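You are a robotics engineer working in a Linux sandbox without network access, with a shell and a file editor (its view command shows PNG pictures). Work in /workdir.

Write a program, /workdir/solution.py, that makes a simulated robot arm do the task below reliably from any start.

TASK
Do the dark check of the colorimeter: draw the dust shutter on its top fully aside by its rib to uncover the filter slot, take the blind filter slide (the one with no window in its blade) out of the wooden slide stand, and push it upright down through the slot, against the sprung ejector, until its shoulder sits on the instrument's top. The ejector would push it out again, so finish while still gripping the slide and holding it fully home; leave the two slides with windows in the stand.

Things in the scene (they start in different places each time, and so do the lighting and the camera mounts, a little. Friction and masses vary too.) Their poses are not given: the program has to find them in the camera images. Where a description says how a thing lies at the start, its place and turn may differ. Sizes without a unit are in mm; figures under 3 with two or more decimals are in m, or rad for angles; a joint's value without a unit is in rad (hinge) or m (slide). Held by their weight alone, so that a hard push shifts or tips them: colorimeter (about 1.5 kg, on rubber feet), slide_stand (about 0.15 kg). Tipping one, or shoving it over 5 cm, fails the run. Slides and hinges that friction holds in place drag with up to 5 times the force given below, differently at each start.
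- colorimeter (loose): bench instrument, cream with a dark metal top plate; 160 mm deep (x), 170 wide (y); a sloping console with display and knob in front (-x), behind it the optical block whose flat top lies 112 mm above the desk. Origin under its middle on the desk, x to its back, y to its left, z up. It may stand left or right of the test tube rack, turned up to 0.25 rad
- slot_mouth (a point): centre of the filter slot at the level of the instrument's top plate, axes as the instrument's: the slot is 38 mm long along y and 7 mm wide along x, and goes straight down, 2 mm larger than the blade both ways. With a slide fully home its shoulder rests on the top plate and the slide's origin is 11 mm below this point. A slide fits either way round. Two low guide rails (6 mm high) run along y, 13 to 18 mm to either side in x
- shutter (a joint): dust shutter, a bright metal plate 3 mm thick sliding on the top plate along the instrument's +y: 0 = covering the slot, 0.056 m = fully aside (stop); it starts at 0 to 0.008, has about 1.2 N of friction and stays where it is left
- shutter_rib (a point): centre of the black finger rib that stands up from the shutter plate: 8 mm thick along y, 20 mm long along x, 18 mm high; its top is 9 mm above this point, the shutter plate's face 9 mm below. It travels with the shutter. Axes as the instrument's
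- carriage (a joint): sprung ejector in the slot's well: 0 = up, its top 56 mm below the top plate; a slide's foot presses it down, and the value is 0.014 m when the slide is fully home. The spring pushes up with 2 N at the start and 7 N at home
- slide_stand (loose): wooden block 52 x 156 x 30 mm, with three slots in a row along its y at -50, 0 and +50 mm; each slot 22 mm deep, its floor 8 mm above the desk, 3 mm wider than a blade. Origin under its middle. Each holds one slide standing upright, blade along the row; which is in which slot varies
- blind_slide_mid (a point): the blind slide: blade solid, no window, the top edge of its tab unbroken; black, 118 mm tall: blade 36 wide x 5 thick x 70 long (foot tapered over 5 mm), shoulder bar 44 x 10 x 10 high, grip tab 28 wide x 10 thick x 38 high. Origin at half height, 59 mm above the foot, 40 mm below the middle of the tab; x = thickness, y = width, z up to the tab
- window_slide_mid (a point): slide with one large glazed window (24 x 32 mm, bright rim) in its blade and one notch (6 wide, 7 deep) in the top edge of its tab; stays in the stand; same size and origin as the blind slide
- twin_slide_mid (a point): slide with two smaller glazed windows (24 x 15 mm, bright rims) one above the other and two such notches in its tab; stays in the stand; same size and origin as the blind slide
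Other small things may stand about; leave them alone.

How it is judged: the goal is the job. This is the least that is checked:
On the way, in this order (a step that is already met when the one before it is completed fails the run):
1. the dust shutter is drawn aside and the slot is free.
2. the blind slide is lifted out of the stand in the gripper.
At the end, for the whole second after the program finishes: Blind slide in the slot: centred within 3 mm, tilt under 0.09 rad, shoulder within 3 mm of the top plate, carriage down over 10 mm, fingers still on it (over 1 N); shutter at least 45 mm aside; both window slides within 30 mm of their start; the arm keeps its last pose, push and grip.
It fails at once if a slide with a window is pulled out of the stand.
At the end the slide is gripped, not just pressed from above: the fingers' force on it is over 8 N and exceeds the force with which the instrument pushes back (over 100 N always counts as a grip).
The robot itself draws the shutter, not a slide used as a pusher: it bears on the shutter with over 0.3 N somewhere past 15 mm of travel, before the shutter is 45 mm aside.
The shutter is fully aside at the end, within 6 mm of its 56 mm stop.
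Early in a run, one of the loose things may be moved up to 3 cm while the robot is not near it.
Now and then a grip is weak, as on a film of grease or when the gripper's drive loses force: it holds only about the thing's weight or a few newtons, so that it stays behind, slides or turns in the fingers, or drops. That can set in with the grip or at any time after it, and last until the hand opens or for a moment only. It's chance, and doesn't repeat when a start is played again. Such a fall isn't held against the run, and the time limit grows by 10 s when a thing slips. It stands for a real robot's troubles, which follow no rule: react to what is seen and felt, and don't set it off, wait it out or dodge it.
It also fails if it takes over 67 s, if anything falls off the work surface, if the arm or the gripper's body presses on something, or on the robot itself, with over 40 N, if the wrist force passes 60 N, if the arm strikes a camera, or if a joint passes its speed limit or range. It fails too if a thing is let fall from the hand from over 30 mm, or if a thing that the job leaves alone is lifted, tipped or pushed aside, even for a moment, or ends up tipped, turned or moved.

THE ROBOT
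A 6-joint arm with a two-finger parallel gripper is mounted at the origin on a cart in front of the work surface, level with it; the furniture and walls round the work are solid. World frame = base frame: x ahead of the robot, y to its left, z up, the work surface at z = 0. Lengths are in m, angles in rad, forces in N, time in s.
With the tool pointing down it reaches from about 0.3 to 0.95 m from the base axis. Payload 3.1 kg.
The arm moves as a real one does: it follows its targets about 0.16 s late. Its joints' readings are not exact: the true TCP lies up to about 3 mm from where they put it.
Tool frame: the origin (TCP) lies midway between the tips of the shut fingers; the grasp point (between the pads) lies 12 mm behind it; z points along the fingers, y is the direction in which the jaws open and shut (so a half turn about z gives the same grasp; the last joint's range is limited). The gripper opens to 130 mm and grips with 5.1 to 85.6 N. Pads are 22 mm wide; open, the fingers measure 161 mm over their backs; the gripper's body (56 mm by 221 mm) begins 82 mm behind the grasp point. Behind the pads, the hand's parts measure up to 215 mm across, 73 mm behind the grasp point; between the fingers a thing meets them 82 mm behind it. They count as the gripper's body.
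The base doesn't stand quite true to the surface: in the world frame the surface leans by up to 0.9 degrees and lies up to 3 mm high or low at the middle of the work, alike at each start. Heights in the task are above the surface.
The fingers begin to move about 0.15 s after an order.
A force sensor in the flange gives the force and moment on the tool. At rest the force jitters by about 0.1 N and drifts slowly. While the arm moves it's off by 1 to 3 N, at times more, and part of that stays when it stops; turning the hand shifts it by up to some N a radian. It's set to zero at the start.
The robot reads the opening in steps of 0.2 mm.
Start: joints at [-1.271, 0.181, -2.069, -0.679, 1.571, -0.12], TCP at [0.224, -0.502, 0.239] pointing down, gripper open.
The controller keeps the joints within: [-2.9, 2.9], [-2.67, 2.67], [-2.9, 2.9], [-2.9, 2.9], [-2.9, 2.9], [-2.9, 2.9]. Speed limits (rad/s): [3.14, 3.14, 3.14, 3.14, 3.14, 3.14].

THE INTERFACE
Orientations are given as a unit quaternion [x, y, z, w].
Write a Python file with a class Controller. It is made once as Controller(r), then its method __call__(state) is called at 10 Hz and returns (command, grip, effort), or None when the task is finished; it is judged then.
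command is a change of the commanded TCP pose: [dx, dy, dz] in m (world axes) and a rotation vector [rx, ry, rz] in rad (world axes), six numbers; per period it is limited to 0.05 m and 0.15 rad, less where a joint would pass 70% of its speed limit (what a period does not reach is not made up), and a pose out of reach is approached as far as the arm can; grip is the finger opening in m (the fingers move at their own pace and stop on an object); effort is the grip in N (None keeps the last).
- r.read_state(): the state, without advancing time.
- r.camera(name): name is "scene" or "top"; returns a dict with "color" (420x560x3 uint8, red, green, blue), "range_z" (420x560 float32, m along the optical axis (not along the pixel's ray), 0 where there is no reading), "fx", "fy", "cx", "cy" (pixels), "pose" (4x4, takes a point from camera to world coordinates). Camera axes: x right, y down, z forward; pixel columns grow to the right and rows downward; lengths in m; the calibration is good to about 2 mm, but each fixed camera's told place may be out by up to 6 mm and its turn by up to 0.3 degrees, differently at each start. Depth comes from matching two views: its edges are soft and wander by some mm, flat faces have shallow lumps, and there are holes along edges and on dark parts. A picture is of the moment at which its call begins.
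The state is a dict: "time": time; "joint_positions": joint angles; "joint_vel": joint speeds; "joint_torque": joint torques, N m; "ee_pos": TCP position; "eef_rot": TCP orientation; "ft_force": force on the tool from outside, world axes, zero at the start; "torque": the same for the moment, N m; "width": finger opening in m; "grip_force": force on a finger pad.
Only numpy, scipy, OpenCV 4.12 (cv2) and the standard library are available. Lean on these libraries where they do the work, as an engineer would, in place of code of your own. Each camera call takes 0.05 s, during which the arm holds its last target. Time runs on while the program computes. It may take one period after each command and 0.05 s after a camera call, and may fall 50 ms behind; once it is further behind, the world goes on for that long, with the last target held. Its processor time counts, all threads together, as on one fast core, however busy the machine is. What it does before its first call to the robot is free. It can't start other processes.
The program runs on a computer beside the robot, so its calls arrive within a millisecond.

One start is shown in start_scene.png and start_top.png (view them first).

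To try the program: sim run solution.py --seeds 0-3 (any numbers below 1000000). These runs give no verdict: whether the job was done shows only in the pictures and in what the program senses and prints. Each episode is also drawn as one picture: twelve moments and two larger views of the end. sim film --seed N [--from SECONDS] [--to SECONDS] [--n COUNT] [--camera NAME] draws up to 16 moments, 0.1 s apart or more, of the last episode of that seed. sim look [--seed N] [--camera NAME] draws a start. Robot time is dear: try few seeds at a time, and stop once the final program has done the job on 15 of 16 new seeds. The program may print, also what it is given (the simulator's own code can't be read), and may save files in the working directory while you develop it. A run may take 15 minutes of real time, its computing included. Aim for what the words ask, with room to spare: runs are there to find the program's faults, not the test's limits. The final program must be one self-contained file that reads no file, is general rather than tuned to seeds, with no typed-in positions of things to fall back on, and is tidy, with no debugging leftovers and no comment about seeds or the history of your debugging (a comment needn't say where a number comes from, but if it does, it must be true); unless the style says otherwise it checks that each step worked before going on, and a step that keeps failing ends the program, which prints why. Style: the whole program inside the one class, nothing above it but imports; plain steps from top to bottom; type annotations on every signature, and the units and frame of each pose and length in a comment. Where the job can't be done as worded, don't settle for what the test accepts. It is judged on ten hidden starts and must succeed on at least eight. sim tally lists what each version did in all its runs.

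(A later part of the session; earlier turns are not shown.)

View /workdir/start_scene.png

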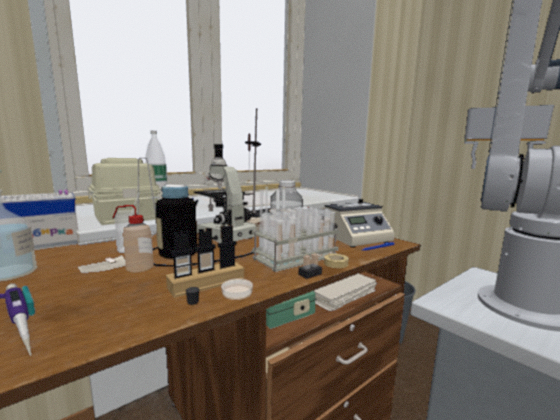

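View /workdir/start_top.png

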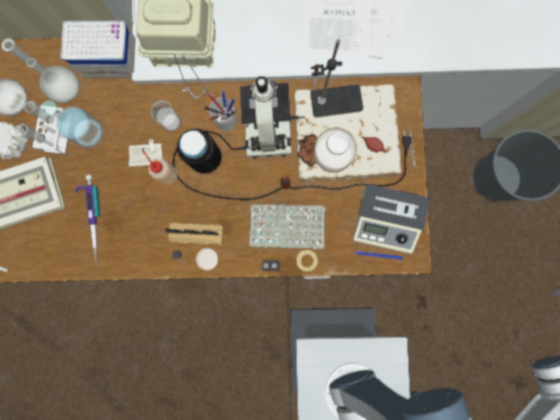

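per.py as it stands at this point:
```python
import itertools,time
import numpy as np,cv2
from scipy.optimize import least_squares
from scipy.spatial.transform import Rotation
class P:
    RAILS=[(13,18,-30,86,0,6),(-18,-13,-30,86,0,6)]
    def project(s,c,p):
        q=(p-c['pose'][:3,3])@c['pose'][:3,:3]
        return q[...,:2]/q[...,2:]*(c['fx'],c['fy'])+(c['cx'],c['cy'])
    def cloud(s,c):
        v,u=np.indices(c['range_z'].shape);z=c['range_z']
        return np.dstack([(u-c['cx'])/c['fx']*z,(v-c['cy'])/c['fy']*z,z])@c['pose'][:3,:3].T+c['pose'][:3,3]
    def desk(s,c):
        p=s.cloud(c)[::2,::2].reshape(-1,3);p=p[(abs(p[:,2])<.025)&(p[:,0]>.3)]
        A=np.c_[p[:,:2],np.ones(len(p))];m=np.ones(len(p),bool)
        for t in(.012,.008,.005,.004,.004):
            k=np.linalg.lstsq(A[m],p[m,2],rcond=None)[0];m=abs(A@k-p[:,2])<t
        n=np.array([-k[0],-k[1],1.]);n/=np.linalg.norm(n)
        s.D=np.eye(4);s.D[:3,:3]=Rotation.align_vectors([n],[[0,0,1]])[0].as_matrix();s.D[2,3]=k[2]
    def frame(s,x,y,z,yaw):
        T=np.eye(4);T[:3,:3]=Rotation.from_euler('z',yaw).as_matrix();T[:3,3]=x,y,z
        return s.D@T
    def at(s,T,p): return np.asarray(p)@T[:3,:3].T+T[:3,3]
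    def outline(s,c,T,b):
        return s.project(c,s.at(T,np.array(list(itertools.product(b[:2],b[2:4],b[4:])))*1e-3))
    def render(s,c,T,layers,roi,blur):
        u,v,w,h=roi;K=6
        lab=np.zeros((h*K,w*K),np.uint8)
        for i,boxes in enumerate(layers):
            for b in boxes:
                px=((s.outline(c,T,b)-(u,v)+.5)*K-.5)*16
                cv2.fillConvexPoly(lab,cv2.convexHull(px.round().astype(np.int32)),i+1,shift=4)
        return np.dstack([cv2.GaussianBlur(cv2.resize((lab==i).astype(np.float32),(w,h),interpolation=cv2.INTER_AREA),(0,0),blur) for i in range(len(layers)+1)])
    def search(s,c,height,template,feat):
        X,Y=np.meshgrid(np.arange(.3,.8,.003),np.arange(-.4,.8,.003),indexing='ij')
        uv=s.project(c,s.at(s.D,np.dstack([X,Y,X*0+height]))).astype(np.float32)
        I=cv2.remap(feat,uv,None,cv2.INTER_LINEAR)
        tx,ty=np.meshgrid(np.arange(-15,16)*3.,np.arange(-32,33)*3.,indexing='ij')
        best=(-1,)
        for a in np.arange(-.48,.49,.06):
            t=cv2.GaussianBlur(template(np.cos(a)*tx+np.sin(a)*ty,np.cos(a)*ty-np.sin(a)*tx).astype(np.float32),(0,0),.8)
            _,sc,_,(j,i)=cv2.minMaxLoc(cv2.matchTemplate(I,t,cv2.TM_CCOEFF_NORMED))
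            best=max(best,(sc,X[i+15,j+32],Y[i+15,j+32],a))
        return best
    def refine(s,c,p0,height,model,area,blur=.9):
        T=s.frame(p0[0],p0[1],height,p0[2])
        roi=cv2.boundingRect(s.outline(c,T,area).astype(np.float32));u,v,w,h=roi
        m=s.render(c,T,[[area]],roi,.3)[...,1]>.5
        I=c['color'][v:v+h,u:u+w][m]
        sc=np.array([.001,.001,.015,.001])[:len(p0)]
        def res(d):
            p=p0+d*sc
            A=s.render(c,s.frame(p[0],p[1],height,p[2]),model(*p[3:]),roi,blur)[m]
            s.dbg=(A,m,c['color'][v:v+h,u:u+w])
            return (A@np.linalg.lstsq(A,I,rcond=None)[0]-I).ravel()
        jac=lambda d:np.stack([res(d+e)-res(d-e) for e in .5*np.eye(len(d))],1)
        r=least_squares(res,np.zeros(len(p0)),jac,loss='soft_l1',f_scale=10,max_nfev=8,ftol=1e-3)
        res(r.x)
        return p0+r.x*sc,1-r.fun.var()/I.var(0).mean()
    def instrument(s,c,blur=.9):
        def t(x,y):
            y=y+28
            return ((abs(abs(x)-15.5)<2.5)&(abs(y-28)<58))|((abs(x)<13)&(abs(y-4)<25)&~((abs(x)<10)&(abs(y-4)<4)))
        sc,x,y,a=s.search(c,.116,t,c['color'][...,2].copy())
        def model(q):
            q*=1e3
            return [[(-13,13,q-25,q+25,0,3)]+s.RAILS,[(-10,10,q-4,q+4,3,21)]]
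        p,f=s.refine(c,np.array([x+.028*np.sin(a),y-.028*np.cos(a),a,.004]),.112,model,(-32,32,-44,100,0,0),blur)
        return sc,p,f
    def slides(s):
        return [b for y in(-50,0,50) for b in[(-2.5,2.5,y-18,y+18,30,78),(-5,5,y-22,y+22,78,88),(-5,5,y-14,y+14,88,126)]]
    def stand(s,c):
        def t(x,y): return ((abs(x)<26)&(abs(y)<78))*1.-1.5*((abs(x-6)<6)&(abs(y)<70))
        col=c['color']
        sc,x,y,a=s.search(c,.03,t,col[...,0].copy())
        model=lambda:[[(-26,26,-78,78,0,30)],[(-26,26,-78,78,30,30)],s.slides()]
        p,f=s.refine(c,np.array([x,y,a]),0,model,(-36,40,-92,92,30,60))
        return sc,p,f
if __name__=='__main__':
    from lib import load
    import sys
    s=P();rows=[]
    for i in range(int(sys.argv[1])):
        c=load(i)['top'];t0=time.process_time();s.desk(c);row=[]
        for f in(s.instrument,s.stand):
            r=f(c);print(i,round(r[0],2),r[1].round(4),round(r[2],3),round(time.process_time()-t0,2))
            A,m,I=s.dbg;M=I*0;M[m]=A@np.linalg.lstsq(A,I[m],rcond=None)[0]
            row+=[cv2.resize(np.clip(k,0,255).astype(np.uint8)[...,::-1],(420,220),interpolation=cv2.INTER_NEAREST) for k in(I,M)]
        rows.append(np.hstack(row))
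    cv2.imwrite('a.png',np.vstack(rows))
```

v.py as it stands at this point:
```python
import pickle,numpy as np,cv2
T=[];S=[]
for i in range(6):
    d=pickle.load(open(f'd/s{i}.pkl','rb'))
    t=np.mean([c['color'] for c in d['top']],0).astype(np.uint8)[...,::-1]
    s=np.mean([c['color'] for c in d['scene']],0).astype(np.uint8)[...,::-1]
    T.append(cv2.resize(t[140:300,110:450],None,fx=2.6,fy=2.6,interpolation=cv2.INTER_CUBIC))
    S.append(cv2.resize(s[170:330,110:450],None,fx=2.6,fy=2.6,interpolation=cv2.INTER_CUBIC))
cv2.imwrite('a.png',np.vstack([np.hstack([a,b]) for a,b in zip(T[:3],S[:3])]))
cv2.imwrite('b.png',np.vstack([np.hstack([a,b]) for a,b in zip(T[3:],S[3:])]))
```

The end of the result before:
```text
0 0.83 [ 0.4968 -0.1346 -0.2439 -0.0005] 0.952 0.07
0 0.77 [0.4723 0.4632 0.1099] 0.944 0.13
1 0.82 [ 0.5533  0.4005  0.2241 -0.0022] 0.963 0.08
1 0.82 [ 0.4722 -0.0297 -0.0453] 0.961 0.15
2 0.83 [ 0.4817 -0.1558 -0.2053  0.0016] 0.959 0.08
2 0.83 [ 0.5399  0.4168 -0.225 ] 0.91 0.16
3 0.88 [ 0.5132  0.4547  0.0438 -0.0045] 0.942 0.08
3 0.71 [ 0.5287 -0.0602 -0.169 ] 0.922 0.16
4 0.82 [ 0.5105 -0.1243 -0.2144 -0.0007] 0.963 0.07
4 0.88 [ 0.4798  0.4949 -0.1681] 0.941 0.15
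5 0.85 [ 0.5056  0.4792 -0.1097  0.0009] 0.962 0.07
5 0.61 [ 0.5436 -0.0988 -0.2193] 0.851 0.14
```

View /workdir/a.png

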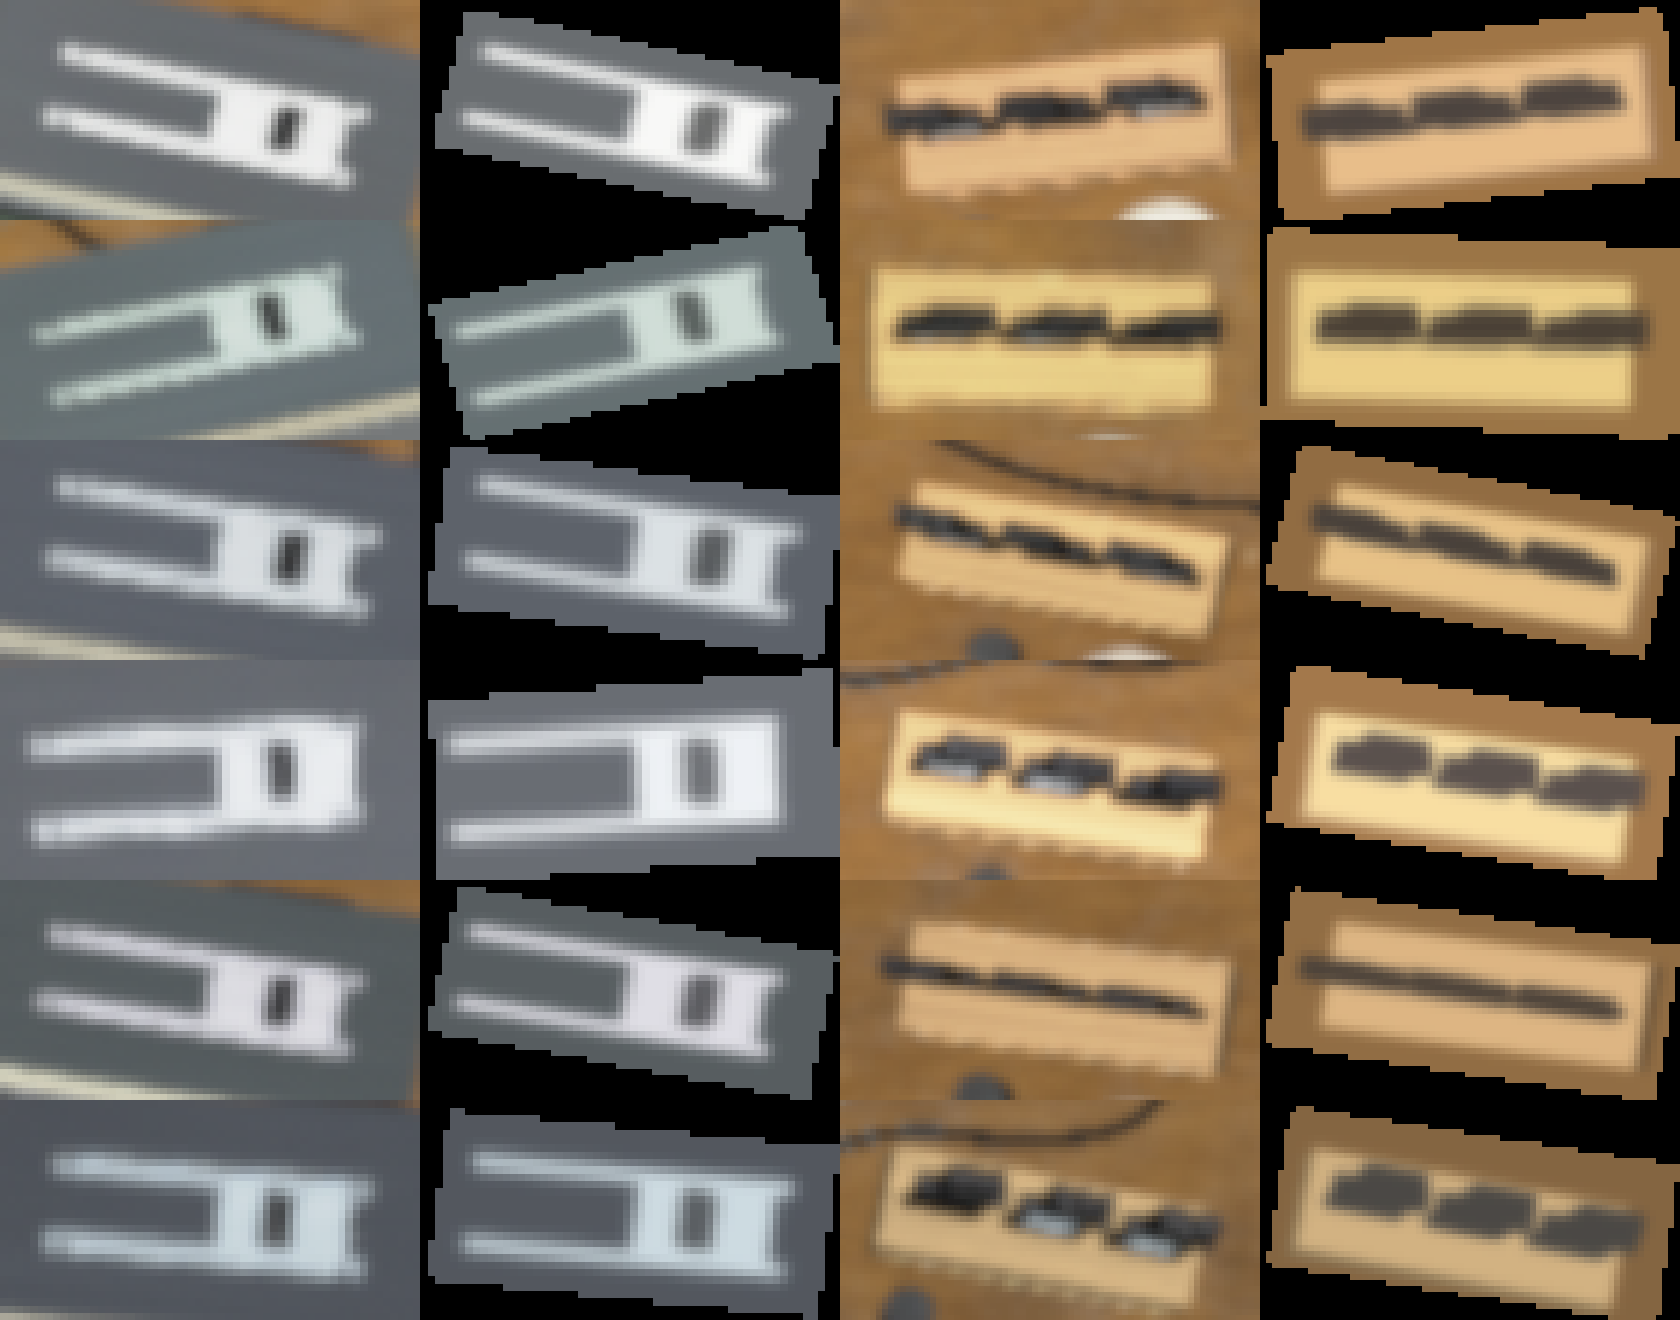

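```bash
cd /workdir; python3 - <<'E'
src=open('per.py').read().split("if __name__")[0]
src+='''
import pickle
class Controller(P):
    def __init__(s,r):
        s.r=r;s.g=s.run();s.grip=.13;s.eff=20;s.log=[];s.tag='';s.pics=[]
    def __call__(s,st):
        s.st=st
        if not s.log: s.p=st['ee_pos'].copy();s.R=Rotation.from_quat(st['eef_rot'])
        s.log.append((s.tag,st,s.p.copy()))
        c=next(s.g,None)
        if c is None:
            pickle.dump((s.log,s.pics,s.T),open('/workdir/d/e_%d.pkl'%(s.T[1,3]>.2),'wb'));return None
        return c,s.grip,s.eff
    def go(s,p,R=None):
        R=s.R if R is None else R
        c=np.r_[p-s.p,(R*s.R.inv()).as_rotvec()];s.p=np.array(p);s.R=R;return c
    def wait(s,n):
        for i in range(n): yield np.zeros(6)
    def move(s,p,R=None,v=.3):
        R=s.R if R is None else R
        p0,R0=s.p.copy(),s.R;w=(R*R0.inv()).as_rotvec();d=np.linalg.norm(p-p0)
        n=int(np.ceil(10*max(1.5*d/v,1.5*np.linalg.norm(w)/1.2,np.sqrt(6*d/1.5),.1)))
        for i in range(1,n+1):
            t=i/n;t=t*t*(3-2*t);yield s.go(p0+(p-p0)*t,Rotation.from_rotvec(w*t)*R0)
    def probe(s,d,v,L,th):
        yield from s.wait(4)
        f0=s.st['ft_force'].copy()
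        for i in range(int(L/v*10)):
            yield s.go(s.p+d*v*.1)
            if (f0-s.st['ft_force'])@d>th: break
        hit=s.st['ee_pos'].copy()
        yield from s.wait(4)
        yield from s.move(s.p-d*.006)
        return hit
    def snap(s,cams=('top','scene')):
        s.pics.append((s.tag,s.st,{c:s.r.camera(c) for c in cams}))
    def run(s):
        c=s.r.camera('top');c['color']=c['color'].astype(np.float32);s.desk(c)
        _,p,_=s.instrument(c);T=s.T=s.frame(p[0],p[1],.112,p[2]);T[2,3]-=s.at(s.D,[.55,.2,0])[2]
        q=p[3];ex,ey,ez=T[:3,:3].T
        R=Rotation.from_matrix(T[:3,:3])*Rotation.from_euler('x',np.pi)
        s.grip=0;s.tag='go'
        yield from s.move(s.at(T,[-.13,0,.12]),R)
        yield from s.wait(4);s.snap()
        yield from s.move(s.at(T,[0,q,.04]))
        s.tag='z';h=yield from s.probe(-ez,.01,.04,3);print('z',(h-T[:3,3])@T[:3,:3]);top=(h-T[:3,3])@ez
        s.tag='m';yield from s.move(s.at(T,[-.036,q,top+.006]));yield from s.move(s.at(T,[-.036,q,top-.011]))
        s.tag='x';h=yield from s.probe(ex,.008,.03,2.5);x1=((h-T[:3,3])@ex);print('x',x1)
        s.tag='m';yield from s.move(s.p+ez*.017);yield from s.move(s.at(T,[x1+.052,q,top+.006]));yield from s.move(s.p-ez*.017)
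        s.tag='x2';h=yield from s.probe(-ex,.008,.03,2.5);x2=((h-T[:3,3])@ex);print('x',x2)
        s.grip=.04
        s.tag='m';yield from s.move(s.p+ez*.017);yield from s.move(s.at(T,[(x1+x2)/2,q,top+.006]));yield from s.wait(5);yield from s.move(s.p-ez*.017)
        s.tag='y1';yield from s.wait(4)
        for i in range(25): yield s.go(s.p+ey*.002)
        s.tag='y2';h=yield from s.probe(ey,.008,.045,4);print('y',(h-T[:3,3])@ey,q,s.st['width'])
        s.tag='m';yield from s.move(s.p+ez*.05);s.snap()
        yield from s.move(s.at(T,[-.16,0,.12]));yield from s.wait(3)
        for i in range(3): s.snap()
'''
open('exp.py','w').write(src)
E
sim run exp.py --seeds 0-1; ls pics
cat > lg.py <<'E'
import pickle,sys,numpy as np
log,pics,T=pickle.load(open(sys.argv[1],'rb'));np.set_printoptions(precision=2,suppress=True,linewidth=200,floatmode='fixed')
for tag,st,p in log:
    if len(sys.argv)>2 and tag not in sys.argv[2:]: continue
    print(tag,'%.1f'%st['time'],(p-T[:3,3])@T[:3,:3]*1e3,(st['ee_pos']-T[:3,3])@T[:3,:3]*1e3,st['ft_force']@T[:3,:3],'%.1f'%(st['width']*1e3))
E
python3 lg.py d/e_0.pkl
```

```text
seed 0: ran (28.95 s)
  peaks (forces smoothed over 0.04 s; joint_speed as a share of its limit): {'wrist_N': 18.68, 'joint_speed': 0.25}
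  printed:
    z [ 0.00187386 -0.00047637  0.02092697]
    x -0.02015369209885859
    x 0.021363844783209487
    y 0.09233379717908563 -0.0008238784300100355 0.039964
seed 1: ran (31.75 s)
  peaks (forces smoothed over 0.04 s; joint_speed as a share of its limit): {'wrist_N': 14.56, 'joint_speed': 0.3}
  printed:
    z [ 0.00174208 -0.00293899  0.02085924]
    x -0.015921720096245106
    x 0.025683681248537347
    y 0.08895983698911804 -0.002374040334271017 0.040158
seed 0 drawn, picture: /workdir/pics/film_8_0.png
seed 1 drawn, picture: /workdir/pics/film_8_1.png
2 run
film_8_0.png
film_8_1.png
 0.0 [-179.57 -424.68  117.91] [-179.57 -424.68  117.91] [0.00 0.00 0.00] 130.4
go 0.1 [-179.27 -422.13  117.93] [-179.56 -424.69  117.92] [-0.04  0.12 -0.07] 130.4
go 0.2 [-178.41 -414.79  117.96] [-178.83 -423.99  119.14] [ 0.02 -0.97 -0.03] 124.0
go 0.3 [-177.05 -403.14  118.02] [-177.71 -418.58  120.18] [-0.80  0.67  0.80] 97.8
go 0.5 [-175.25 -387.67  118.09] [-176.38 -408.38  120.47] [-0.17 -0.59  0.75] 68.3
go 0.6 [-173.05 -368.84  118.19] [-174.53 -394.37  120.78] [-1.10 -0.34 -1.70] 38.4
go 0.7 [-170.52 -347.14  118.29] [-172.30 -376.96  121.04] [-1.99  0.70  0.11] 9.5
go 0.8 [-167.71 -323.05  118.41] [-169.72 -356.59  121.25] [-3.38 -2.53  0.94] 1.2
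go 0.8 [-164.67 -297.05  118.54] [-166.85 -333.72  121.47] [-1.18 -2.28  0.15] 0.4
go 0.9 [-161.47 -269.61  118.67] [-163.76 -308.73  121.68] [-2.82 -2.34 -1.26] 0.4
go 1.1 [-158.15 -241.21  118.81] [-160.50 -282.06  121.87] [-2.96 -0.62  0.32] 0.4
go 1.1 [-154.78 -212.34  118.96] [-157.00 -254.34  122.20] [-2.43 -0.63 -0.26] 0.4
go 1.2 [-151.41 -183.46  119.10] [-153.20 -226.22  122.83] [-4.35 -1.14 -0.13] 0.4
go 1.4 [-148.10 -155.07  119.24] [-149.63 -197.59  123.18] [-5.34 -0.13 -2.55] 0.4
go 1.4 [-144.90 -127.63  119.37] [-146.33 -169.04  123.28] [-4.37 -3.35 -0.33] 0.4
go 1.6 [-141.86 -101.62  119.50] [-143.10 -141.15  123.40] [-5.67 -0.86  0.18] 0.4
go 1.6 [-139.05  -77.53  119.62] [-139.92 -114.03  123.52] [-5.39 -0.99  1.36] 0.4
go 1.8 [-136.52  -55.84  119.73] [-136.54  -87.41  123.63] [-5.69 -0.42 -0.79] 0.4
go 1.9 [-134.32  -37.01  119.82] [-134.17  -64.64  123.72] [-4.94 -2.30 -0.93] 0.4
go 1.9 [-132.51  -21.54  119.89] [-132.11  -44.47  123.80] [-4.61 -2.35 -0.88] 0.4
go 2.0 [-131.15   -9.89  119.95] [-130.39  -27.37  123.86] [-4.93 -2.45 -0.07] 0.4
go 2.1 [-130.30   -2.55  119.99] [-129.39  -13.83  123.94] [-7.51 -2.47 -0.95] 0.4
go 2.2 [-130.00   -0.00  120.00] [-129.21   -4.95  123.71] [-6.69 -3.07  0.47] 0.4
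go 2.4 [-130.00   -0.00  120.00] [-129.37   -0.59  122.91] [-6.72 -3.49 -0.49] 0.4
go 2.5 [-130.00   -0.00  120.00] [-129.52    0.65  122.28] [-7.30 -3.48 -0.72] 0.4
go 2.5 [-130.00   -0.00  120.00] [-129.16    0.64  122.34] [-6.90 -4.01 -0.50] 0.4
go 2.6 [-130.00   -0.00  120.00] [-128.86    0.48  122.48] [-6.56 -3.79 -0.42] 0.4
go 2.9 [-124.41   -0.04  116.56] [-128.40    0.32  122.20] [-7.06 -4.38  0.69] 0.4
go 3.0 [-109.69   -0.13  107.50] [-124.68   -0.07  119.54] [-7.67 -3.33  1.06] 0.4
go 3.0 [-88.87  -0.26  94.69] [-113.68   -1.06  113.40] [-7.95 -4.76  1.65] 0.4
go 3.1 [-65.00  -0.41  80.00] [-96.41  -1.24 103.02] [-7.39 -3.44 -0.25] 0.4
go 3.2 [-41.13  -0.56  65.31] [-74.91  -1.49  89.91] [-7.01 -4.20  0.67] 0.4
go 3.4 [-20.31  -0.70  52.50] [-52.01  -1.61  75.66] [-7.00 -5.70  0.08] 0.4
go 3.5 [-5.59 -0.79 43.44] [-30.64  -1.83  62.11] [-7.01 -3.98  0.77] 0.4
go 3.5 [-0.00 -0.82 40.00] [-14.11  -3.13  51.20] [-5.10 -4.85 -1.96] 0.4
z 3.6 [-0.00 -0.82 40.00] [-4.38 -2.48 44.81] [-6.56 -4.02 -1.50] 0.4
z 3.8 [-0.00 -0.82 40.00] [-0.41 -1.84 42.95] [-6.70 -3.64 -0.85] 0.4
z 3.9 [-0.00 -0.82 40.00] [ 0.89 -1.35 42.79] [-6.85 -3.84 -0.12] 0.4
z 4.0 [-0.00 -0.82 40.00] [ 1.29 -0.96 42.86] [-7.15 -3.67 -0.30] 0.4
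z 4.0 [-0.00 -0.82 39.00] [ 1.48 -0.71 42.84] [-7.20 -3.80 -0.24] 0.4
z 4.2 [-0.00 -0.82 38.00] [ 1.91 -0.64 42.50] [-7.32 -3.74 -0.13] 0.4
z 4.2 [-0.00 -0.82 37.00] [ 2.51 -0.68 42.00] [-6.92 -3.82  0.09] 0.4
z 4.3 [-0.00 -0.82 36.00] [ 3.12 -0.76 41.43] [-6.72 -4.10 -0.21] 0.4
z 4.5 [-0.00 -0.82 35.00] [ 2.66 -0.68 40.06] [-6.84 -3.34 -0.64] 0.4
z 4.5 [-0.00 -0.82 34.00] [ 2.21 -0.60 38.71] [-6.68 -3.27 -0.16] 0.4
z 4.7 [-0.00 -0.82 33.00] [ 1.93 -0.55 37.51] [-6.76 -3.62 -0.20] 0.4
z 4.8 [-0.00 -0.82 32.00] [ 1.76 -0.53 36.39] [-6.96 -4.25  0.38] 0.4
z 4.8 [-0.00 -0.82 31.00] [ 1.67 -0.50 35.32] [-6.75 -4.15 -0.28] 0.4
z 5.0 [-0.00 -0.82 30.00] [ 1.61 -0.49 34.28] [-6.83 -3.49 -0.19] 0.4
z 5.0 [-0.00 -0.82 29.00] [ 1.58 -0.47 33.26] [-7.10 -3.92 -0.07] 0.4
z 5.2 [-0.00 -0.82 28.00] [ 1.56 -0.47 32.24] [-7.53 -4.13 -0.49] 0.4
z 5.2 [-0.00 -0.82 27.00] [ 1.55 -0.45 31.23] [-6.94 -4.65  0.18] 0.4
z 5.3 [-0.00 -0.82 26.00] [ 1.54 -0.45 30.23] [-6.88 -3.47  0.47] 0.4
z 5.5 [-0.00 -0.82 25.00] [ 1.54 -0.44 29.22] [-7.05 -3.88  0.21] 0.4
z 5.5 [-0.00 -0.82 24.00] [ 1.53 -0.43 28.22] [-6.82 -3.80  0.57] 0.4
z 5.7 [-0.00 -0.82 23.00] [ 1.53 -0.42 27.22] [-7.30 -3.76  0.27] 0.4
z 5.8 [-0.00 -0.82 22.00] [ 1.53 -0.42 26.22] [-6.63 -4.02  0.05] 0.4
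z 5.8 [-0.00 -0.82 21.00] [ 1.53 -0.41 25.22] [-6.76 -3.77 -0.16] 0.4
z 6.0 [-0.00 -0.82 20.00] [ 1.53 -0.40 24.22] [-6.33 -3.73  0.10] 0.4
z 6.0 [-0.00 -0.82 19.00] [ 1.53 -0.39 23.22] [-6.91 -3.76  0.11] 0.4
z 6.2 [-0.00 -0.82 18.00] [ 1.53 -0.39 22.22] [-6.83 -3.59 -0.06] 0.4
z 6.2 [-0.00 -0.82 17.00] [ 1.53 -0.38 21.22] [-7.06 -3.84 -0.01] 0.4
z 6.3 [-0.00 -0.82 16.00] [ 1.87 -0.48 20.93] [-12.65  -2.67  10.16] 0.4
z 6.5 [-0.00 -0.82 16.00] [ 2.09 -0.53 20.76] [-15.88  -2.47  15.21] 0.4
z 6.5 [-0.00 -0.82 16.00] [ 2.40 -0.55 20.80] [-15.85  -3.28  16.16] 0.4
z 6.7 [-0.00 -0.82 16.00] [ 2.48 -0.53 20.82] [-15.89  -3.25  16.09] 0.4
z 6.8 [-0.00 -0.82 16.00] [ 2.49 -0.53 20.82] [-15.77  -2.96  16.60] 0.4
z 6.8 [-0.00 -0.82 19.00] [ 2.49 -0.53 20.82] [-15.71  -3.16  16.47] 0.4
z 7.0 [-0.00 -0.82 22.00] [ 1.74 -0.41 20.94] [-10.00  -3.61   8.33] 0.4
m 7.0 [-5.63 -0.82 22.77] [ 0.03 -0.14 21.42] [-7.15 -4.15 -0.80] 0.4
m 7.2 [-18.00  -0.82  24.46] [-2.03 -0.05 24.29] [-5.28 -3.20  1.13] 0.4
m 7.2 [-30.38  -0.82  26.16] [-11.99  -1.16  25.51] [-6.79 -3.41 -1.57] 0.4
m 7.3 [-36.00  -0.82  26.93] [-23.22  -1.69  27.30] [-6.48 -3.68  0.77] 0.4
m 7.5 [-36.00  -0.82  22.52] [-30.48  -1.27  28.62] [-7.68 -3.27  0.42] 0.4
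m 7.5 [-36.00  -0.82  14.33] [-33.13  -0.83  27.13] [-6.84 -3.35  0.97] 0.4
m 7.7 [-36.00  -0.82   9.93] [-33.89  -0.31  21.71] [-7.45 -4.12 -0.37] 0.4
x 7.8 [-36.00  -0.82   9.93] [-34.49  -0.18  16.05] [-7.53 -3.47 -0.52] 0.4
x 7.8 [-36.00  -0.82   9.93] [-34.51  -0.88  13.70] [-6.58 -3.83 -0.06] 0.4
x 8.0 [-36.00  -0.82   9.93] [-34.42  -1.01  13.10] [-6.76 -3.41  0.02] 0.4
x 8.1 [-36.00  -0.82   9.93] [-34.39  -1.01  12.91] [-6.77 -3.32 -0.19] 0.4
x 8.2 [-35.20  -0.82   9.93] [-34.41  -1.01  12.78] [-6.91 -3.56  0.21] 0.4
x 8.2 [-34.40  -0.82   9.93] [-34.50  -1.00  12.41] [-6.71 -3.92  0.35] 0.4
x 8.3 [-33.60  -0.82   9.93] [-34.56  -0.98  11.94] [-7.44 -4.08  0.41] 0.4
x 8.4 [-32.80  -0.82   9.93] [-33.23  -1.03  12.30] [-7.42 -3.82  0.41] 0.4
x 8.6 [-32.00  -0.82   9.93] [-31.95  -0.94  12.59] [-6.95 -3.77 -0.25] 0.4
x 8.7 [-31.20  -0.82   9.93] [-31.04  -0.79  12.62] [-6.81 -4.40 -0.50] 0.4
x 8.8 [-30.40  -0.82   9.93] [-30.15  -0.68  12.64] [-6.83 -3.58 -0.18] 0.4
x 8.8 [-29.60  -0.82   9.93] [-29.31  -0.61  12.65] [-7.24 -3.58 -0.48] 0.4
x 8.9 [-28.80  -0.82   9.93] [-28.49  -0.57  12.66] [-7.69 -4.04 -0.21] 0.4
x 9.1 [-28.00  -0.82   9.93] [-27.68  -0.56  12.66] [-7.36 -4.32 -0.17] 0.4
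x 9.2 [-27.20  -0.82   9.93] [-26.87  -0.55  12.66] [-7.03 -3.92 -0.07] 0.4
x 9.2 [-26.40  -0.82   9.93] [-26.07  -0.56  12.66] [-7.24 -3.87  0.11] 0.4
x 9.3 [-25.60  -0.82   9.93] [-25.27  -0.56  12.66] [-6.81 -3.78 -0.12] 0.4
x 9.4 [-24.80  -0.82   9.93] [-24.47  -0.57  12.66] [-7.12 -3.74 -0.06] 0.4
x 9.6 [-24.00  -0.82   9.93] [-23.67  -0.57  12.66] [-6.93 -3.79 -0.31] 0.4
x 9.7 [-23.20  -0.82   9.93] [-22.87  -0.57  12.66] [-6.83 -4.27  0.04] 0.4
x 9.8 [-22.40  -0.82   9.93] [-22.07  -0.57  12.66] [-7.14 -4.34 -0.17] 0.4
x 9.8 [-21.60  -0.82   9.93] [-21.27  -0.57  12.66] [-6.90 -3.87  0.25] 0.4
x 9.9 [-20.80  -0.82   9.93] [-20.47  -0.57  12.66] [-7.16 -3.86  0.09] 0.4
x 10.1 [-20.00  -0.82   9.93] [-20.15  -0.64  12.47] [-12.08  -3.31   3.74] 0.4
x 10.2 [-20.00  -0.82   9.93] [-19.75  -0.68  12.42] [-14.51  -3.15   6.36] 0.4
x 10.2 [-20.00  -0.82   9.93] [-19.35  -0.68  12.53] [-14.77  -3.58   6.86] 0.4
x 10.3 [-20.00  -0.82   9.93] [-19.25  -0.68  12.56] [-14.36  -3.68   6.59] 0.4
x 10.4 [-20.00  -0.82   9.93] [-19.22  -0.68  12.56] [-14.47  -3.48   6.58] 0.4
x 10.6 [-23.00  -0.82   9.93] [-19.22  -0.68  12.56] [-14.35  -3.38   6.69] 0.4
x 10.7 [-26.00  -0.82   9.93] [-19.77  -0.66  12.39] [-13.21  -3.95   7.76] 0.4
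m 10.8 [-26.00  -0.82  14.33] [-21.95   0.10  12.17] [-7.40 -4.14 -0.38] 0.4
m 10.8 [-26.00  -0.82  22.52] [-22.87   0.20  15.60] [-6.73 -4.50 -0.51] 0.4
m 10.9 [-26.00  -0.82  26.93] [-25.27   0.42  20.41] [-6.37 -3.98 -0.78] 0.4
m 11.1 [-19.98  -0.82  26.93] [-24.38   0.13  26.22] [-6.56 -3.34  0.37] 0.4
m 11.2 [-5.64 -0.82 26.93] [-20.17  -0.17  29.09] [-9.61 -3.77 -0.71] 0.4
m 11.2 [11.48 -0.82 26.93] [-9.26 -0.50 30.62] [-7.80 -3.20  0.30] 0.4
m 11.3 [25.83 -0.82 26.93] [ 5.30 -0.89 30.87] [-7.75 -4.22  0.20] 0.4
m 11.4 [31.85 -0.82 26.93] [19.54 -1.20 30.95] [-6.08 -4.47 -1.59] 0.4
m 11.6 [31.85 -0.82 22.52] [28.91 -1.35 30.56] [-6.06 -3.93  0.28] 0.4
m 11.7 [31.85 -0.82 14.33] [31.39 -1.92 26.67] [-6.72 -3.67  1.13] 0.4
m 11.8 [31.85 -0.82  9.93] [34.03 -1.51 21.65] [-5.73 -4.77  0.64] 0.4
x2 11.8 [31.85 -0.82  9.93] [34.04 -1.17 16.16] [-7.12 -4.44 -0.26] 0.4
x2 11.9 [31.85 -0.82  9.93] [33.78 -0.92 13.74] [-6.01 -3.74 -0.59] 0.4
x2 12.1 [31.85 -0.82  9.93] [33.73 -0.79 13.16] [-6.87 -3.73 -0.36] 0.4
x2 12.2 [31.85 -0.82  9.93] [33.63 -0.66 12.97] [-6.49 -3.69 -0.11] 0.4
x2 12.2 [31.05 -0.82  9.93] [33.49 -0.61 12.86] [-6.58 -3.46  0.01] 0.4
x2 12.3 [30.25 -0.82  9.93] [32.88 -0.51 12.46] [-6.53 -3.37 -0.15] 0.4
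x2 12.4 [29.45 -0.82  9.93] [32.01 -0.37 11.89] [-7.30 -3.77  0.31] 0.4
x2 12.6 [28.65 -0.82  9.93] [31.07 -0.24 11.37] [-6.79 -3.44  0.12] 0.4
x2 12.7 [27.85 -0.82  9.93] [30.36 -0.13 11.62] [-6.55 -3.45  0.14] 0.4
x2 12.8 [27.05 -0.82  9.93] [29.65 -0.04 12.01] [-7.05 -3.88  0.25] 0.4
x2 12.8 [26.25 -0.82  9.93] [28.91  0.06 12.30] [-6.82 -3.65 -0.01] 0.4
x2 12.9 [25.45 -0.82  9.93] [28.14 -0.00 12.48] [-6.67 -3.96  0.01] 0.4
x2 13.1 [24.65 -0.82  9.93] [27.35 -0.18 12.58] [-6.42 -3.92 -0.00] 0.4
x2 13.2 [23.85 -0.82  9.93] [26.56 -0.34 12.63] [-6.14 -3.80 -0.11] 0.4
x2 13.2 [23.05 -0.82  9.93] [25.76 -0.46 12.65] [-6.60 -3.72 -0.04] 0.4
x2 13.3 [22.25 -0.82  9.93] [24.96 -0.53 12.66] [-6.54 -3.88  0.11] 0.4
x2 13.4 [21.45 -0.82  9.93] [24.16 -0.56 12.67] [-7.23 -3.49  0.33] 0.4
x2 13.6 [20.65 -0.82  9.93] [23.36 -0.58 12.67] [-7.08 -3.49 -0.12] 0.4
x2 13.7 [19.85 -0.82  9.93] [22.56 -0.58 12.67] [-6.99 -3.77 -0.34] 0.4
x2 13.8 [19.05 -0.82  9.93] [21.76 -0.57 12.67] [-6.91 -3.74 -0.07] 0.4
x2 13.8 [18.25 -0.82  9.93] [21.36 -0.50 12.86] [-3.35 -4.31 -2.58] 0.4
x2 13.9 [18.25 -0.82  9.93] [20.78 -0.46 12.88] [-3.20 -4.43 -2.83] 0.4
x2 14.1 [18.25 -0.82  9.93] [20.37 -0.46 12.87] [-2.84 -4.16 -2.86] 0.4
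x2 14.2 [18.25 -0.82  9.93] [20.18 -0.48 12.86] [-2.64 -3.90 -2.63] 0.4
x2 14.2 [18.25 -0.82  9.93] [20.09 -0.48 12.86] [-2.42 -4.27 -2.39] 0.4
x2 14.3 [21.25 -0.82  9.93] [20.07 -0.49 12.85] [-2.36 -4.36 -2.39] 0.4
x2 14.4 [24.25 -0.82  9.93] [20.49 -0.52 12.95] [-7.58 -3.51 -0.26] 0.4
m 14.6 [24.25 -0.82 14.33] [22.83 -0.98 13.37] [-6.74 -3.78 -0.68] 0.4
m 14.7 [24.25 -0.82 22.52] [24.02 -1.12 14.77] [-7.18 -4.19 -1.31] 7.0
m 14.8 [24.25 -0.82 26.93] [24.93 -1.04 20.54] [-6.91 -4.14 -0.01] 31.6
m 14.8 [20.55 -0.82 26.93] [25.41 -0.91 26.34] [-6.82 -3.90 -0.05] 39.0
m 14.9 [12.43 -0.82 26.93] [24.49 -0.85 29.78] [-5.73 -4.34  0.43] 40.0
m 15.1 [ 4.30 -0.82 26.93] [17.75  0.08 29.76] [-7.09 -4.49  0.38] 40.0
m 15.2 [ 0.61 -0.82 26.93] [10.21  0.64 29.65] [-8.26 -3.28 -0.27] 40.0
m 15.2 [ 0.61 -0.82 26.93] [ 5.01  0.38 29.68] [-7.14 -3.29 -0.10] 40.0
m 15.3 [ 0.61 -0.82 26.93] [ 3.00  0.05 29.72] [-6.65 -4.09 -0.28] 40.0
m 15.4 [ 0.61 -0.82 26.93] [ 2.43 -0.24 29.70] [-6.57 -3.51 -0.08] 40.0
m 15.6 [ 0.61 -0.82 26.93] [ 2.25 -0.43 29.66] [-6.74 -4.19 -0.48] 40.0
m 15.7 [ 0.61 -0.82 26.93] [ 2.18 -0.53 29.64] [-6.39 -4.05 -0.32] 40.0
m 15.8 [ 0.61 -0.82 22.52] [ 2.26 -0.59 29.74] [-6.17 -3.91 -0.56] 40.0
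m 15.8 [ 0.61 -0.82 14.33] [ 2.79 -0.62 28.10] [-6.75 -3.56  0.71] 40.0
m 15.9 [ 0.61 -0.82  9.93] [ 2.36 -0.54 21.68] [-6.87 -3.05 -0.40] 40.0
y1 16.1 [ 0.61 -0.82  9.93] [ 1.95 -0.61 15.90] [-6.69 -4.31 -0.56] 40.0
y1 16.1 [ 0.61 -0.82  9.93] [ 2.01 -0.62 13.59] [-6.78 -3.69 -0.44] 40.0
y1 16.2 [ 0.61 -0.82  9.93] [ 2.17 -0.64 13.05] [-6.77 -3.80 -0.04] 40.0
y1 16.4 [ 0.61 -0.82  9.93] [ 2.20 -0.67 12.89] [-6.98 -3.66  0.18] 40.0
y1 16.4 [0.61 1.18 9.93] [ 2.18 -0.67 12.81] [-7.12 -3.78  0.00] 40.0
y1 16.6 [0.61 3.18 9.93] [ 2.08 -0.69 12.75] [-7.21 -3.64  0.09] 40.0
y1 16.6 [0.61 5.18 9.93] [ 1.99  0.56 12.71] [-7.03 -3.79  0.10] 40.0
y1 16.8 [0.61 7.18 9.93] [ 2.04  3.12 12.69] [-7.31 -3.64 -0.02] 40.0
y1 16.9 [0.61 9.18 9.93] [ 2.07  5.61 12.68] [-6.68 -3.90  0.17] 40.0
y1 16.9 [ 0.61 11.18  9.93] [ 2.09  7.96 12.67] [-6.56 -4.45 -0.27] 40.0
y1 17.1 [ 0.61 13.18  9.93] [ 2.10 10.18 12.67] [-6.46 -4.30  0.30] 40.0
y1 17.1 [ 0.61 15.18  9.93] [ 2.10 12.32 12.66] [-7.28 -3.84  0.35] 40.0
y1 17.2 [ 0.61 17.18  9.93] [ 2.09 13.61 12.65] [-6.72 -8.58 -0.57] 40.0
y1 17.4 [ 0.61 19.18  9.93] [ 2.10 15.42 12.65] [-6.15 -8.09 -1.15] 40.0
y1 17.4 [ 0.61 21.18  9.93] [ 2.09 17.48 12.66] [-6.06 -8.27 -1.05] 40.0
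y1 17.6 [ 0.61 23.18  9.93] [ 2.07 19.74 12.66] [-5.62 -7.62 -1.44] 40.0
y1 17.6 [ 0.61 25.18  9.93] [ 2.06 22.01 12.67] [-5.35 -7.69 -1.11] 40.0
y1 17.8 [ 0.61 27.18  9.93] [ 2.04 24.21 12.68] [-5.06 -7.82 -0.35] 40.0
y1 17.9 [ 0.61 29.18  9.93] [ 2.02 26.33 12.68] [-4.11 -7.23 -0.30] 40.0
y1 17.9 [ 0.61 31.18  9.93] [ 1.99 28.40 12.68] [-3.52 -7.06  0.81] 40.0
y1 18.1 [ 0.61 33.18  9.93] [ 1.97 30.42 12.68] [-2.68 -7.85  0.63] 40.0
y1 18.1 [ 0.61 35.18  9.93] [ 1.90 32.43 12.67] [-3.01 -7.91  0.62] 40.0
y1 18.2 [ 0.61 37.18  9.93] [ 1.81 34.43 12.65] [-3.57 -8.55  0.92] 40.0
y1 18.4 [ 0.61 39.18  9.93] [ 1.76 36.42 12.63] [-3.23 -8.09  1.39] 40.0
y1 18.4 [ 0.61 41.18  9.93] [ 1.76 38.41 12.63] [-3.90 -8.16  1.31] 40.0
y1 18.6 [ 0.61 43.18  9.93] [ 1.77 40.40 12.64] [-3.85 -7.82  1.65] 40.0
y1 18.6 [ 0.61 45.18  9.93] [ 1.78 42.39 12.64] [-3.95 -7.54  0.42] 40.0
y1 18.8 [ 0.61 47.18  9.93] [ 1.78 44.39 12.64] [-3.80 -8.06  1.11] 40.0
y1 18.9 [ 0.61 49.18  9.93] [ 1.78 46.38 12.64] [-4.15 -7.58  0.68] 40.0
y2 18.9 [ 0.61 49.18  9.93] [ 1.84 48.25 12.64] [-4.85 -7.39  0.63] 40.0
y2 19.1 [ 0.61 49.18  9.93] [ 1.87 49.11 12.63] [-5.59 -8.02  1.40] 40.0
y2 19.1 [ 0.61 49.18  9.93] [ 1.89 49.32 12.61] [-6.12 -7.91  1.82] 40.0
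y2 19.2 [ 0.61 49.18  9.93] [ 1.91 49.36 12.61] [-6.89 -7.78  2.17] 40.0
y2 19.4 [ 0.61 49.98  9.93] [ 1.93 49.42 12.60] [-7.25 -8.13  2.13] 40.0
y2 19.4 [ 0.61 50.78  9.93] [ 1.95 49.91 12.60] [-7.99 -7.80  2.75] 40.0
y2 19.6 [ 0.61 51.58  9.93] [ 1.96 50.63 12.59] [-7.89 -7.89  2.47] 40.0
y2 19.6 [ 0.61 52.38  9.93] [ 1.97 51.43 12.59] [-8.14 -7.40  3.12] 40.0
y2 19.8 [ 0.61 53.18  9.93] [ 1.99 52.24 12.59] [-8.52 -7.89  3.11] 40.0
y2 19.9 [ 0.61 53.98  9.93] [ 2.01 53.04 12.59] [-8.62 -7.98  2.75] 40.0
y2 19.9 [ 0.61 54.78  9.93] [ 2.02 53.84 12.59] [-8.62 -8.11  3.21] 40.0
y2 20.1 [ 0.61 55.58  9.93] [ 2.03 54.64 12.59] [-8.74 -7.91  2.62] 40.0
y2 20.1 [ 0.61 56.38  9.93] [ 2.03 55.44 12.59] [-8.31 -7.93  3.19] 40.0
y2 20.2 [ 0.61 57.18  9.93] [ 2.03 56.24 12.59] [-8.95 -7.71  2.92] 40.0
y2 20.4 [ 0.61 57.98  9.93] [ 2.02 57.04 12.59] [-9.07 -7.81  2.94] 40.0
y2 20.4 [ 0.61 58.78  9.93] [ 2.02 57.83 12.59] [-9.12 -7.73  3.00] 40.0
y2 20.6 [ 0.61 59.58  9.93] [ 2.02 58.63 12.59] [-9.08 -7.97  2.80] 40.0
y2 20.6 [ 0.61 60.38  9.93] [ 2.02 59.43 12.59] [-8.93 -7.77  2.86] 40.0
y2 20.8 [ 0.61 61.18  9.93] [ 2.03 60.23 12.59] [-9.39 -7.80  2.83] 40.0
y2 20.9 [ 0.61 61.98  9.93] [ 2.03 61.03 12.59] [-9.37 -7.99  3.40] 40.0
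y2 20.9 [ 0.61 62.78  9.93] [ 2.03 61.82 12.59] [-9.72 -7.82  3.00] 40.0
y2 21.1 [ 0.61 63.58  9.93] [ 2.04 62.65 12.59] [-9.82 -7.84  2.99] 40.0
y2 21.1 [ 0.61 64.38  9.93] [ 2.04 63.45 12.59] [-9.50 -7.49  2.93] 40.0
y2 21.2 [ 0.61 65.18  9.93] [ 2.04 64.25 12.59] [-9.43 -7.69  3.00] 40.0
y2 21.4 [ 0.61 65.98  9.93] [ 2.09 64.50 12.59] [ -9.69 -11.46   2.73] 40.2
y2 21.4 [ 0.61 66.78  9.93] [ 2.23 65.21 12.62] [ -8.13 -10.21   1.49] 40.2
y2 21.6 [ 0.61 67.58  9.93] [ 2.33 65.98 12.63] [-8.47 -9.65  0.86] 40.2
y2 21.6 [ 0.61 68.38  9.93] [ 2.37 66.78 12.64] [-7.63 -9.35  0.49] 40.2
y2 21.8 [ 0.61 69.18  9.93] [ 2.39 67.59 12.64] [-7.47 -9.08  0.28] 40.2
y2 21.9 [ 0.61 69.98  9.93] [ 2.41 68.39 12.64] [-6.66 -9.69  0.96] 40.2
y2 21.9 [ 0.61 70.78  9.93] [ 2.42 69.20 12.65] [-7.12 -9.77  0.52] 40.2
y2 22.1 [ 0.61 71.58  9.93] [ 2.43 69.99 12.65] [-7.24 -9.92  0.61] 40.2
y2 22.1 [ 0.61 72.38  9.93] [ 2.44 70.79 12.65] [-7.27 -9.80  0.06] 40.2
y2 22.2 [ 0.61 73.18  9.93] [ 2.44 71.59 12.65] [ -7.35 -10.15   0.28] 40.2
y2 22.4 [ 0.61 73.98  9.93] [ 2.44 72.39 12.65] [-7.24 -9.43  0.16] 40.2
y2 22.4 [ 0.61 74.78  9.93] [ 2.44 73.19 12.65] [-7.02 -9.64  0.42] 40.2
y2 22.6 [ 0.61 75.58  9.93] [ 2.45 73.99 12.65] [ -7.06 -10.03  -0.08] 40.2
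y2 22.6 [ 0.61 76.38  9.93] [ 2.44 74.78 12.65] [ -7.18 -10.20   0.48] 40.2
y2 22.8 [ 0.61 77.18  9.93] [ 2.45 75.58 12.65] [-6.90 -9.86  0.25] 40.2
y2 22.9 [ 0.61 77.98  9.93] [ 2.45 76.38 12.65] [-6.66 -9.54  0.17] 40.2
y2 22.9 [ 0.61 78.78  9.93] [ 2.45 77.18 12.65] [-7.23 -9.74  0.38] 40.2
y2 23.1 [ 0.61 79.58  9.93] [ 2.45 77.98 12.65] [ -7.29 -10.38   0.95] 40.2
y2 23.1 [ 0.61 80.38  9.93] [ 2.45 78.77 12.65] [-6.91 -9.93  0.40] 40.2
y2 23.2 [ 0.61 81.18  9.93] [ 2.45 79.57 12.65] [ -7.03 -10.03   0.55] 40.2
y2 23.4 [ 0.61 81.98  9.93] [ 2.45 80.37 12.65] [-6.88 -9.78  0.40] 40.2
y2 23.4 [ 0.61 82.78  9.93] [ 2.45 81.17 12.65] [ -7.25 -10.08   0.51] 40.2
y2 23.6 [ 0.61 83.58  9.93] [ 2.45 81.96 12.65] [-6.79 -9.82  0.60] 40.2
y2 23.6 [ 0.61 84.38  9.93] [ 2.45 82.76 12.65] [ -7.11 -10.59   0.26] 40.2
y2 23.8 [ 0.61 85.18  9.93] [ 2.45 83.56 12.65] [ -7.43 -10.13   0.46] 40.2
y2 23.9 [ 0.61 85.98  9.93] [ 2.46 84.36 12.65] [-6.81 -9.90  0.47] 40.2
y2 23.9 [ 0.61 86.78  9.93] [ 2.45 85.15 12.65] [ -6.44 -10.08   0.24] 40.2
y2 24.1 [ 0.61 87.58  9.93] [ 2.46 85.95 12.65] [-7.06 -9.83 -0.03] 40.2
y2 24.1 [ 0.61 88.38  9.93] [ 2.46 86.75 12.66] [ -6.86 -10.04   0.61] 40.2
y2 24.2 [ 0.61 89.18  9.93] [ 2.46 87.55 12.65] [-6.42 -9.91  0.61] 40.2
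y2 24.4 [ 0.61 89.98  9.93] [ 2.46 88.35 12.65] [ -6.66 -10.23   0.69] 40.2
y2 24.4 [ 0.61 90.78  9.93] [ 2.45 89.14 12.65] [ -6.93 -10.59   0.62] 40.2
y2 24.6 [ 0.61 91.58  9.93] [ 2.46 89.94 12.65] [ -6.71 -10.17   0.52] 40.2
y2 24.6 [ 0.61 92.38  9.93] [ 2.46 90.74 12.65] [ -7.42 -10.05   0.81] 40.2
y2 24.8 [ 0.61 93.18  9.93] [ 2.46 91.54 12.65] [ -7.51 -10.30   0.53] 40.2
y2 24.9 [ 0.61 93.98  9.93] [ 2.46 92.33 12.65] [ -7.07 -10.12   0.42] 40.2
y2 24.9 [ 0.61 93.98  9.93] [ 2.45 93.09 12.65] [-6.94 -9.91  0.40] 40.2
y2 25.1 [ 0.61 93.98  9.93] [ 2.45 93.42 12.65] [ -6.80 -10.10   0.47] 40.2
y2 25.1 [ 0.61 93.98  9.93] [ 2.45 93.52 12.65] [ -6.99 -10.19   0.38] 40.2
y2 25.2 [ 0.61 93.98  9.93] [ 2.46 93.54 12.66] [ -6.89 -10.26   0.44] 40.2
y2 25.4 [ 0.61 90.98  9.93] [ 2.46 93.54 12.65] [ -7.20 -10.27   0.47] 40.2
y2 25.4 [ 0.61 87.98  9.93] [ 2.52 93.34 12.65] [-8.31 -6.05  1.35] 40.0
m 25.6 [ 0.61 87.98 15.13] [ 2.58 92.58 12.58] [-6.00 -4.04 -0.35] 40.0
m 25.6 [ 0.61 87.98 27.53] [ 0.95 90.61 14.64] [-7.28 -3.78 -1.80] 40.0
m 25.8 [ 0.61 87.98 42.33] [ 1.21 89.65 23.96] [-7.83 -3.61  0.74] 40.0
m 25.9 [ 0.61 87.98 54.73] [ 1.67 89.46 36.94] [-6.41 -4.44  0.16] 40.0
m 25.9 [ 0.61 87.98 59.93] [ 2.07 89.44 49.67] [-6.38 -3.44  1.34] 40.0
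m 26.1 [-3.89 85.51 61.61] [ 1.42 89.71 61.06] [-6.24 -4.15 -0.60] 40.0
m 26.2 [-16.10  78.83  66.17] [-0.26 89.04 64.54] [-5.42 -3.85  0.57] 40.0
m 26.4 [-34.09  68.97  72.90] [-9.45 83.04 68.04] [-5.28 -4.10 -0.74] 40.0
m 26.4 [-55.93  57.01  81.07] [-24.32  74.40  73.80] [-5.45 -3.92 -0.67] 40.0
m 26.6 [-79.70  43.99  89.96] [-43.55  63.44  81.45] [-5.98 -2.81 -1.10] 40.0
m 26.6 [-103.47   30.97   98.85] [-65.63  50.96  90.13] [-6.88 -2.19  0.39] 40.0
m 26.8 [-125.31   19.00  107.02] [-88.71  37.97  99.08] [-7.05 -5.37 -0.76] 40.0
m 26.9 [-143.30    9.15  113.75] [-110.98   24.90  107.51] [-9.95 -4.20 -0.64] 40.0
m 26.9 [-155.50    2.46  118.32] [-130.41   13.45  114.71] [-7.85 -3.85  0.12] 40.0
m 27.1 [-160.00   -0.00  120.00] [-145.00    5.33  120.02] [-8.03 -4.94  0.48] 40.0
m 27.1 [-160.00   -0.00  120.00] [-153.34    1.08  122.83] [-7.13 -4.57  0.37] 40.0
m 27.2 [-160.00   -0.00  120.00] [-156.78   -0.27  123.28] [-6.80 -4.12 -0.61] 40.0
m 27.4 [-160.00   -0.00  120.00] [-157.88   -0.29  123.04] [-6.59 -3.53 -0.60] 40.0
```

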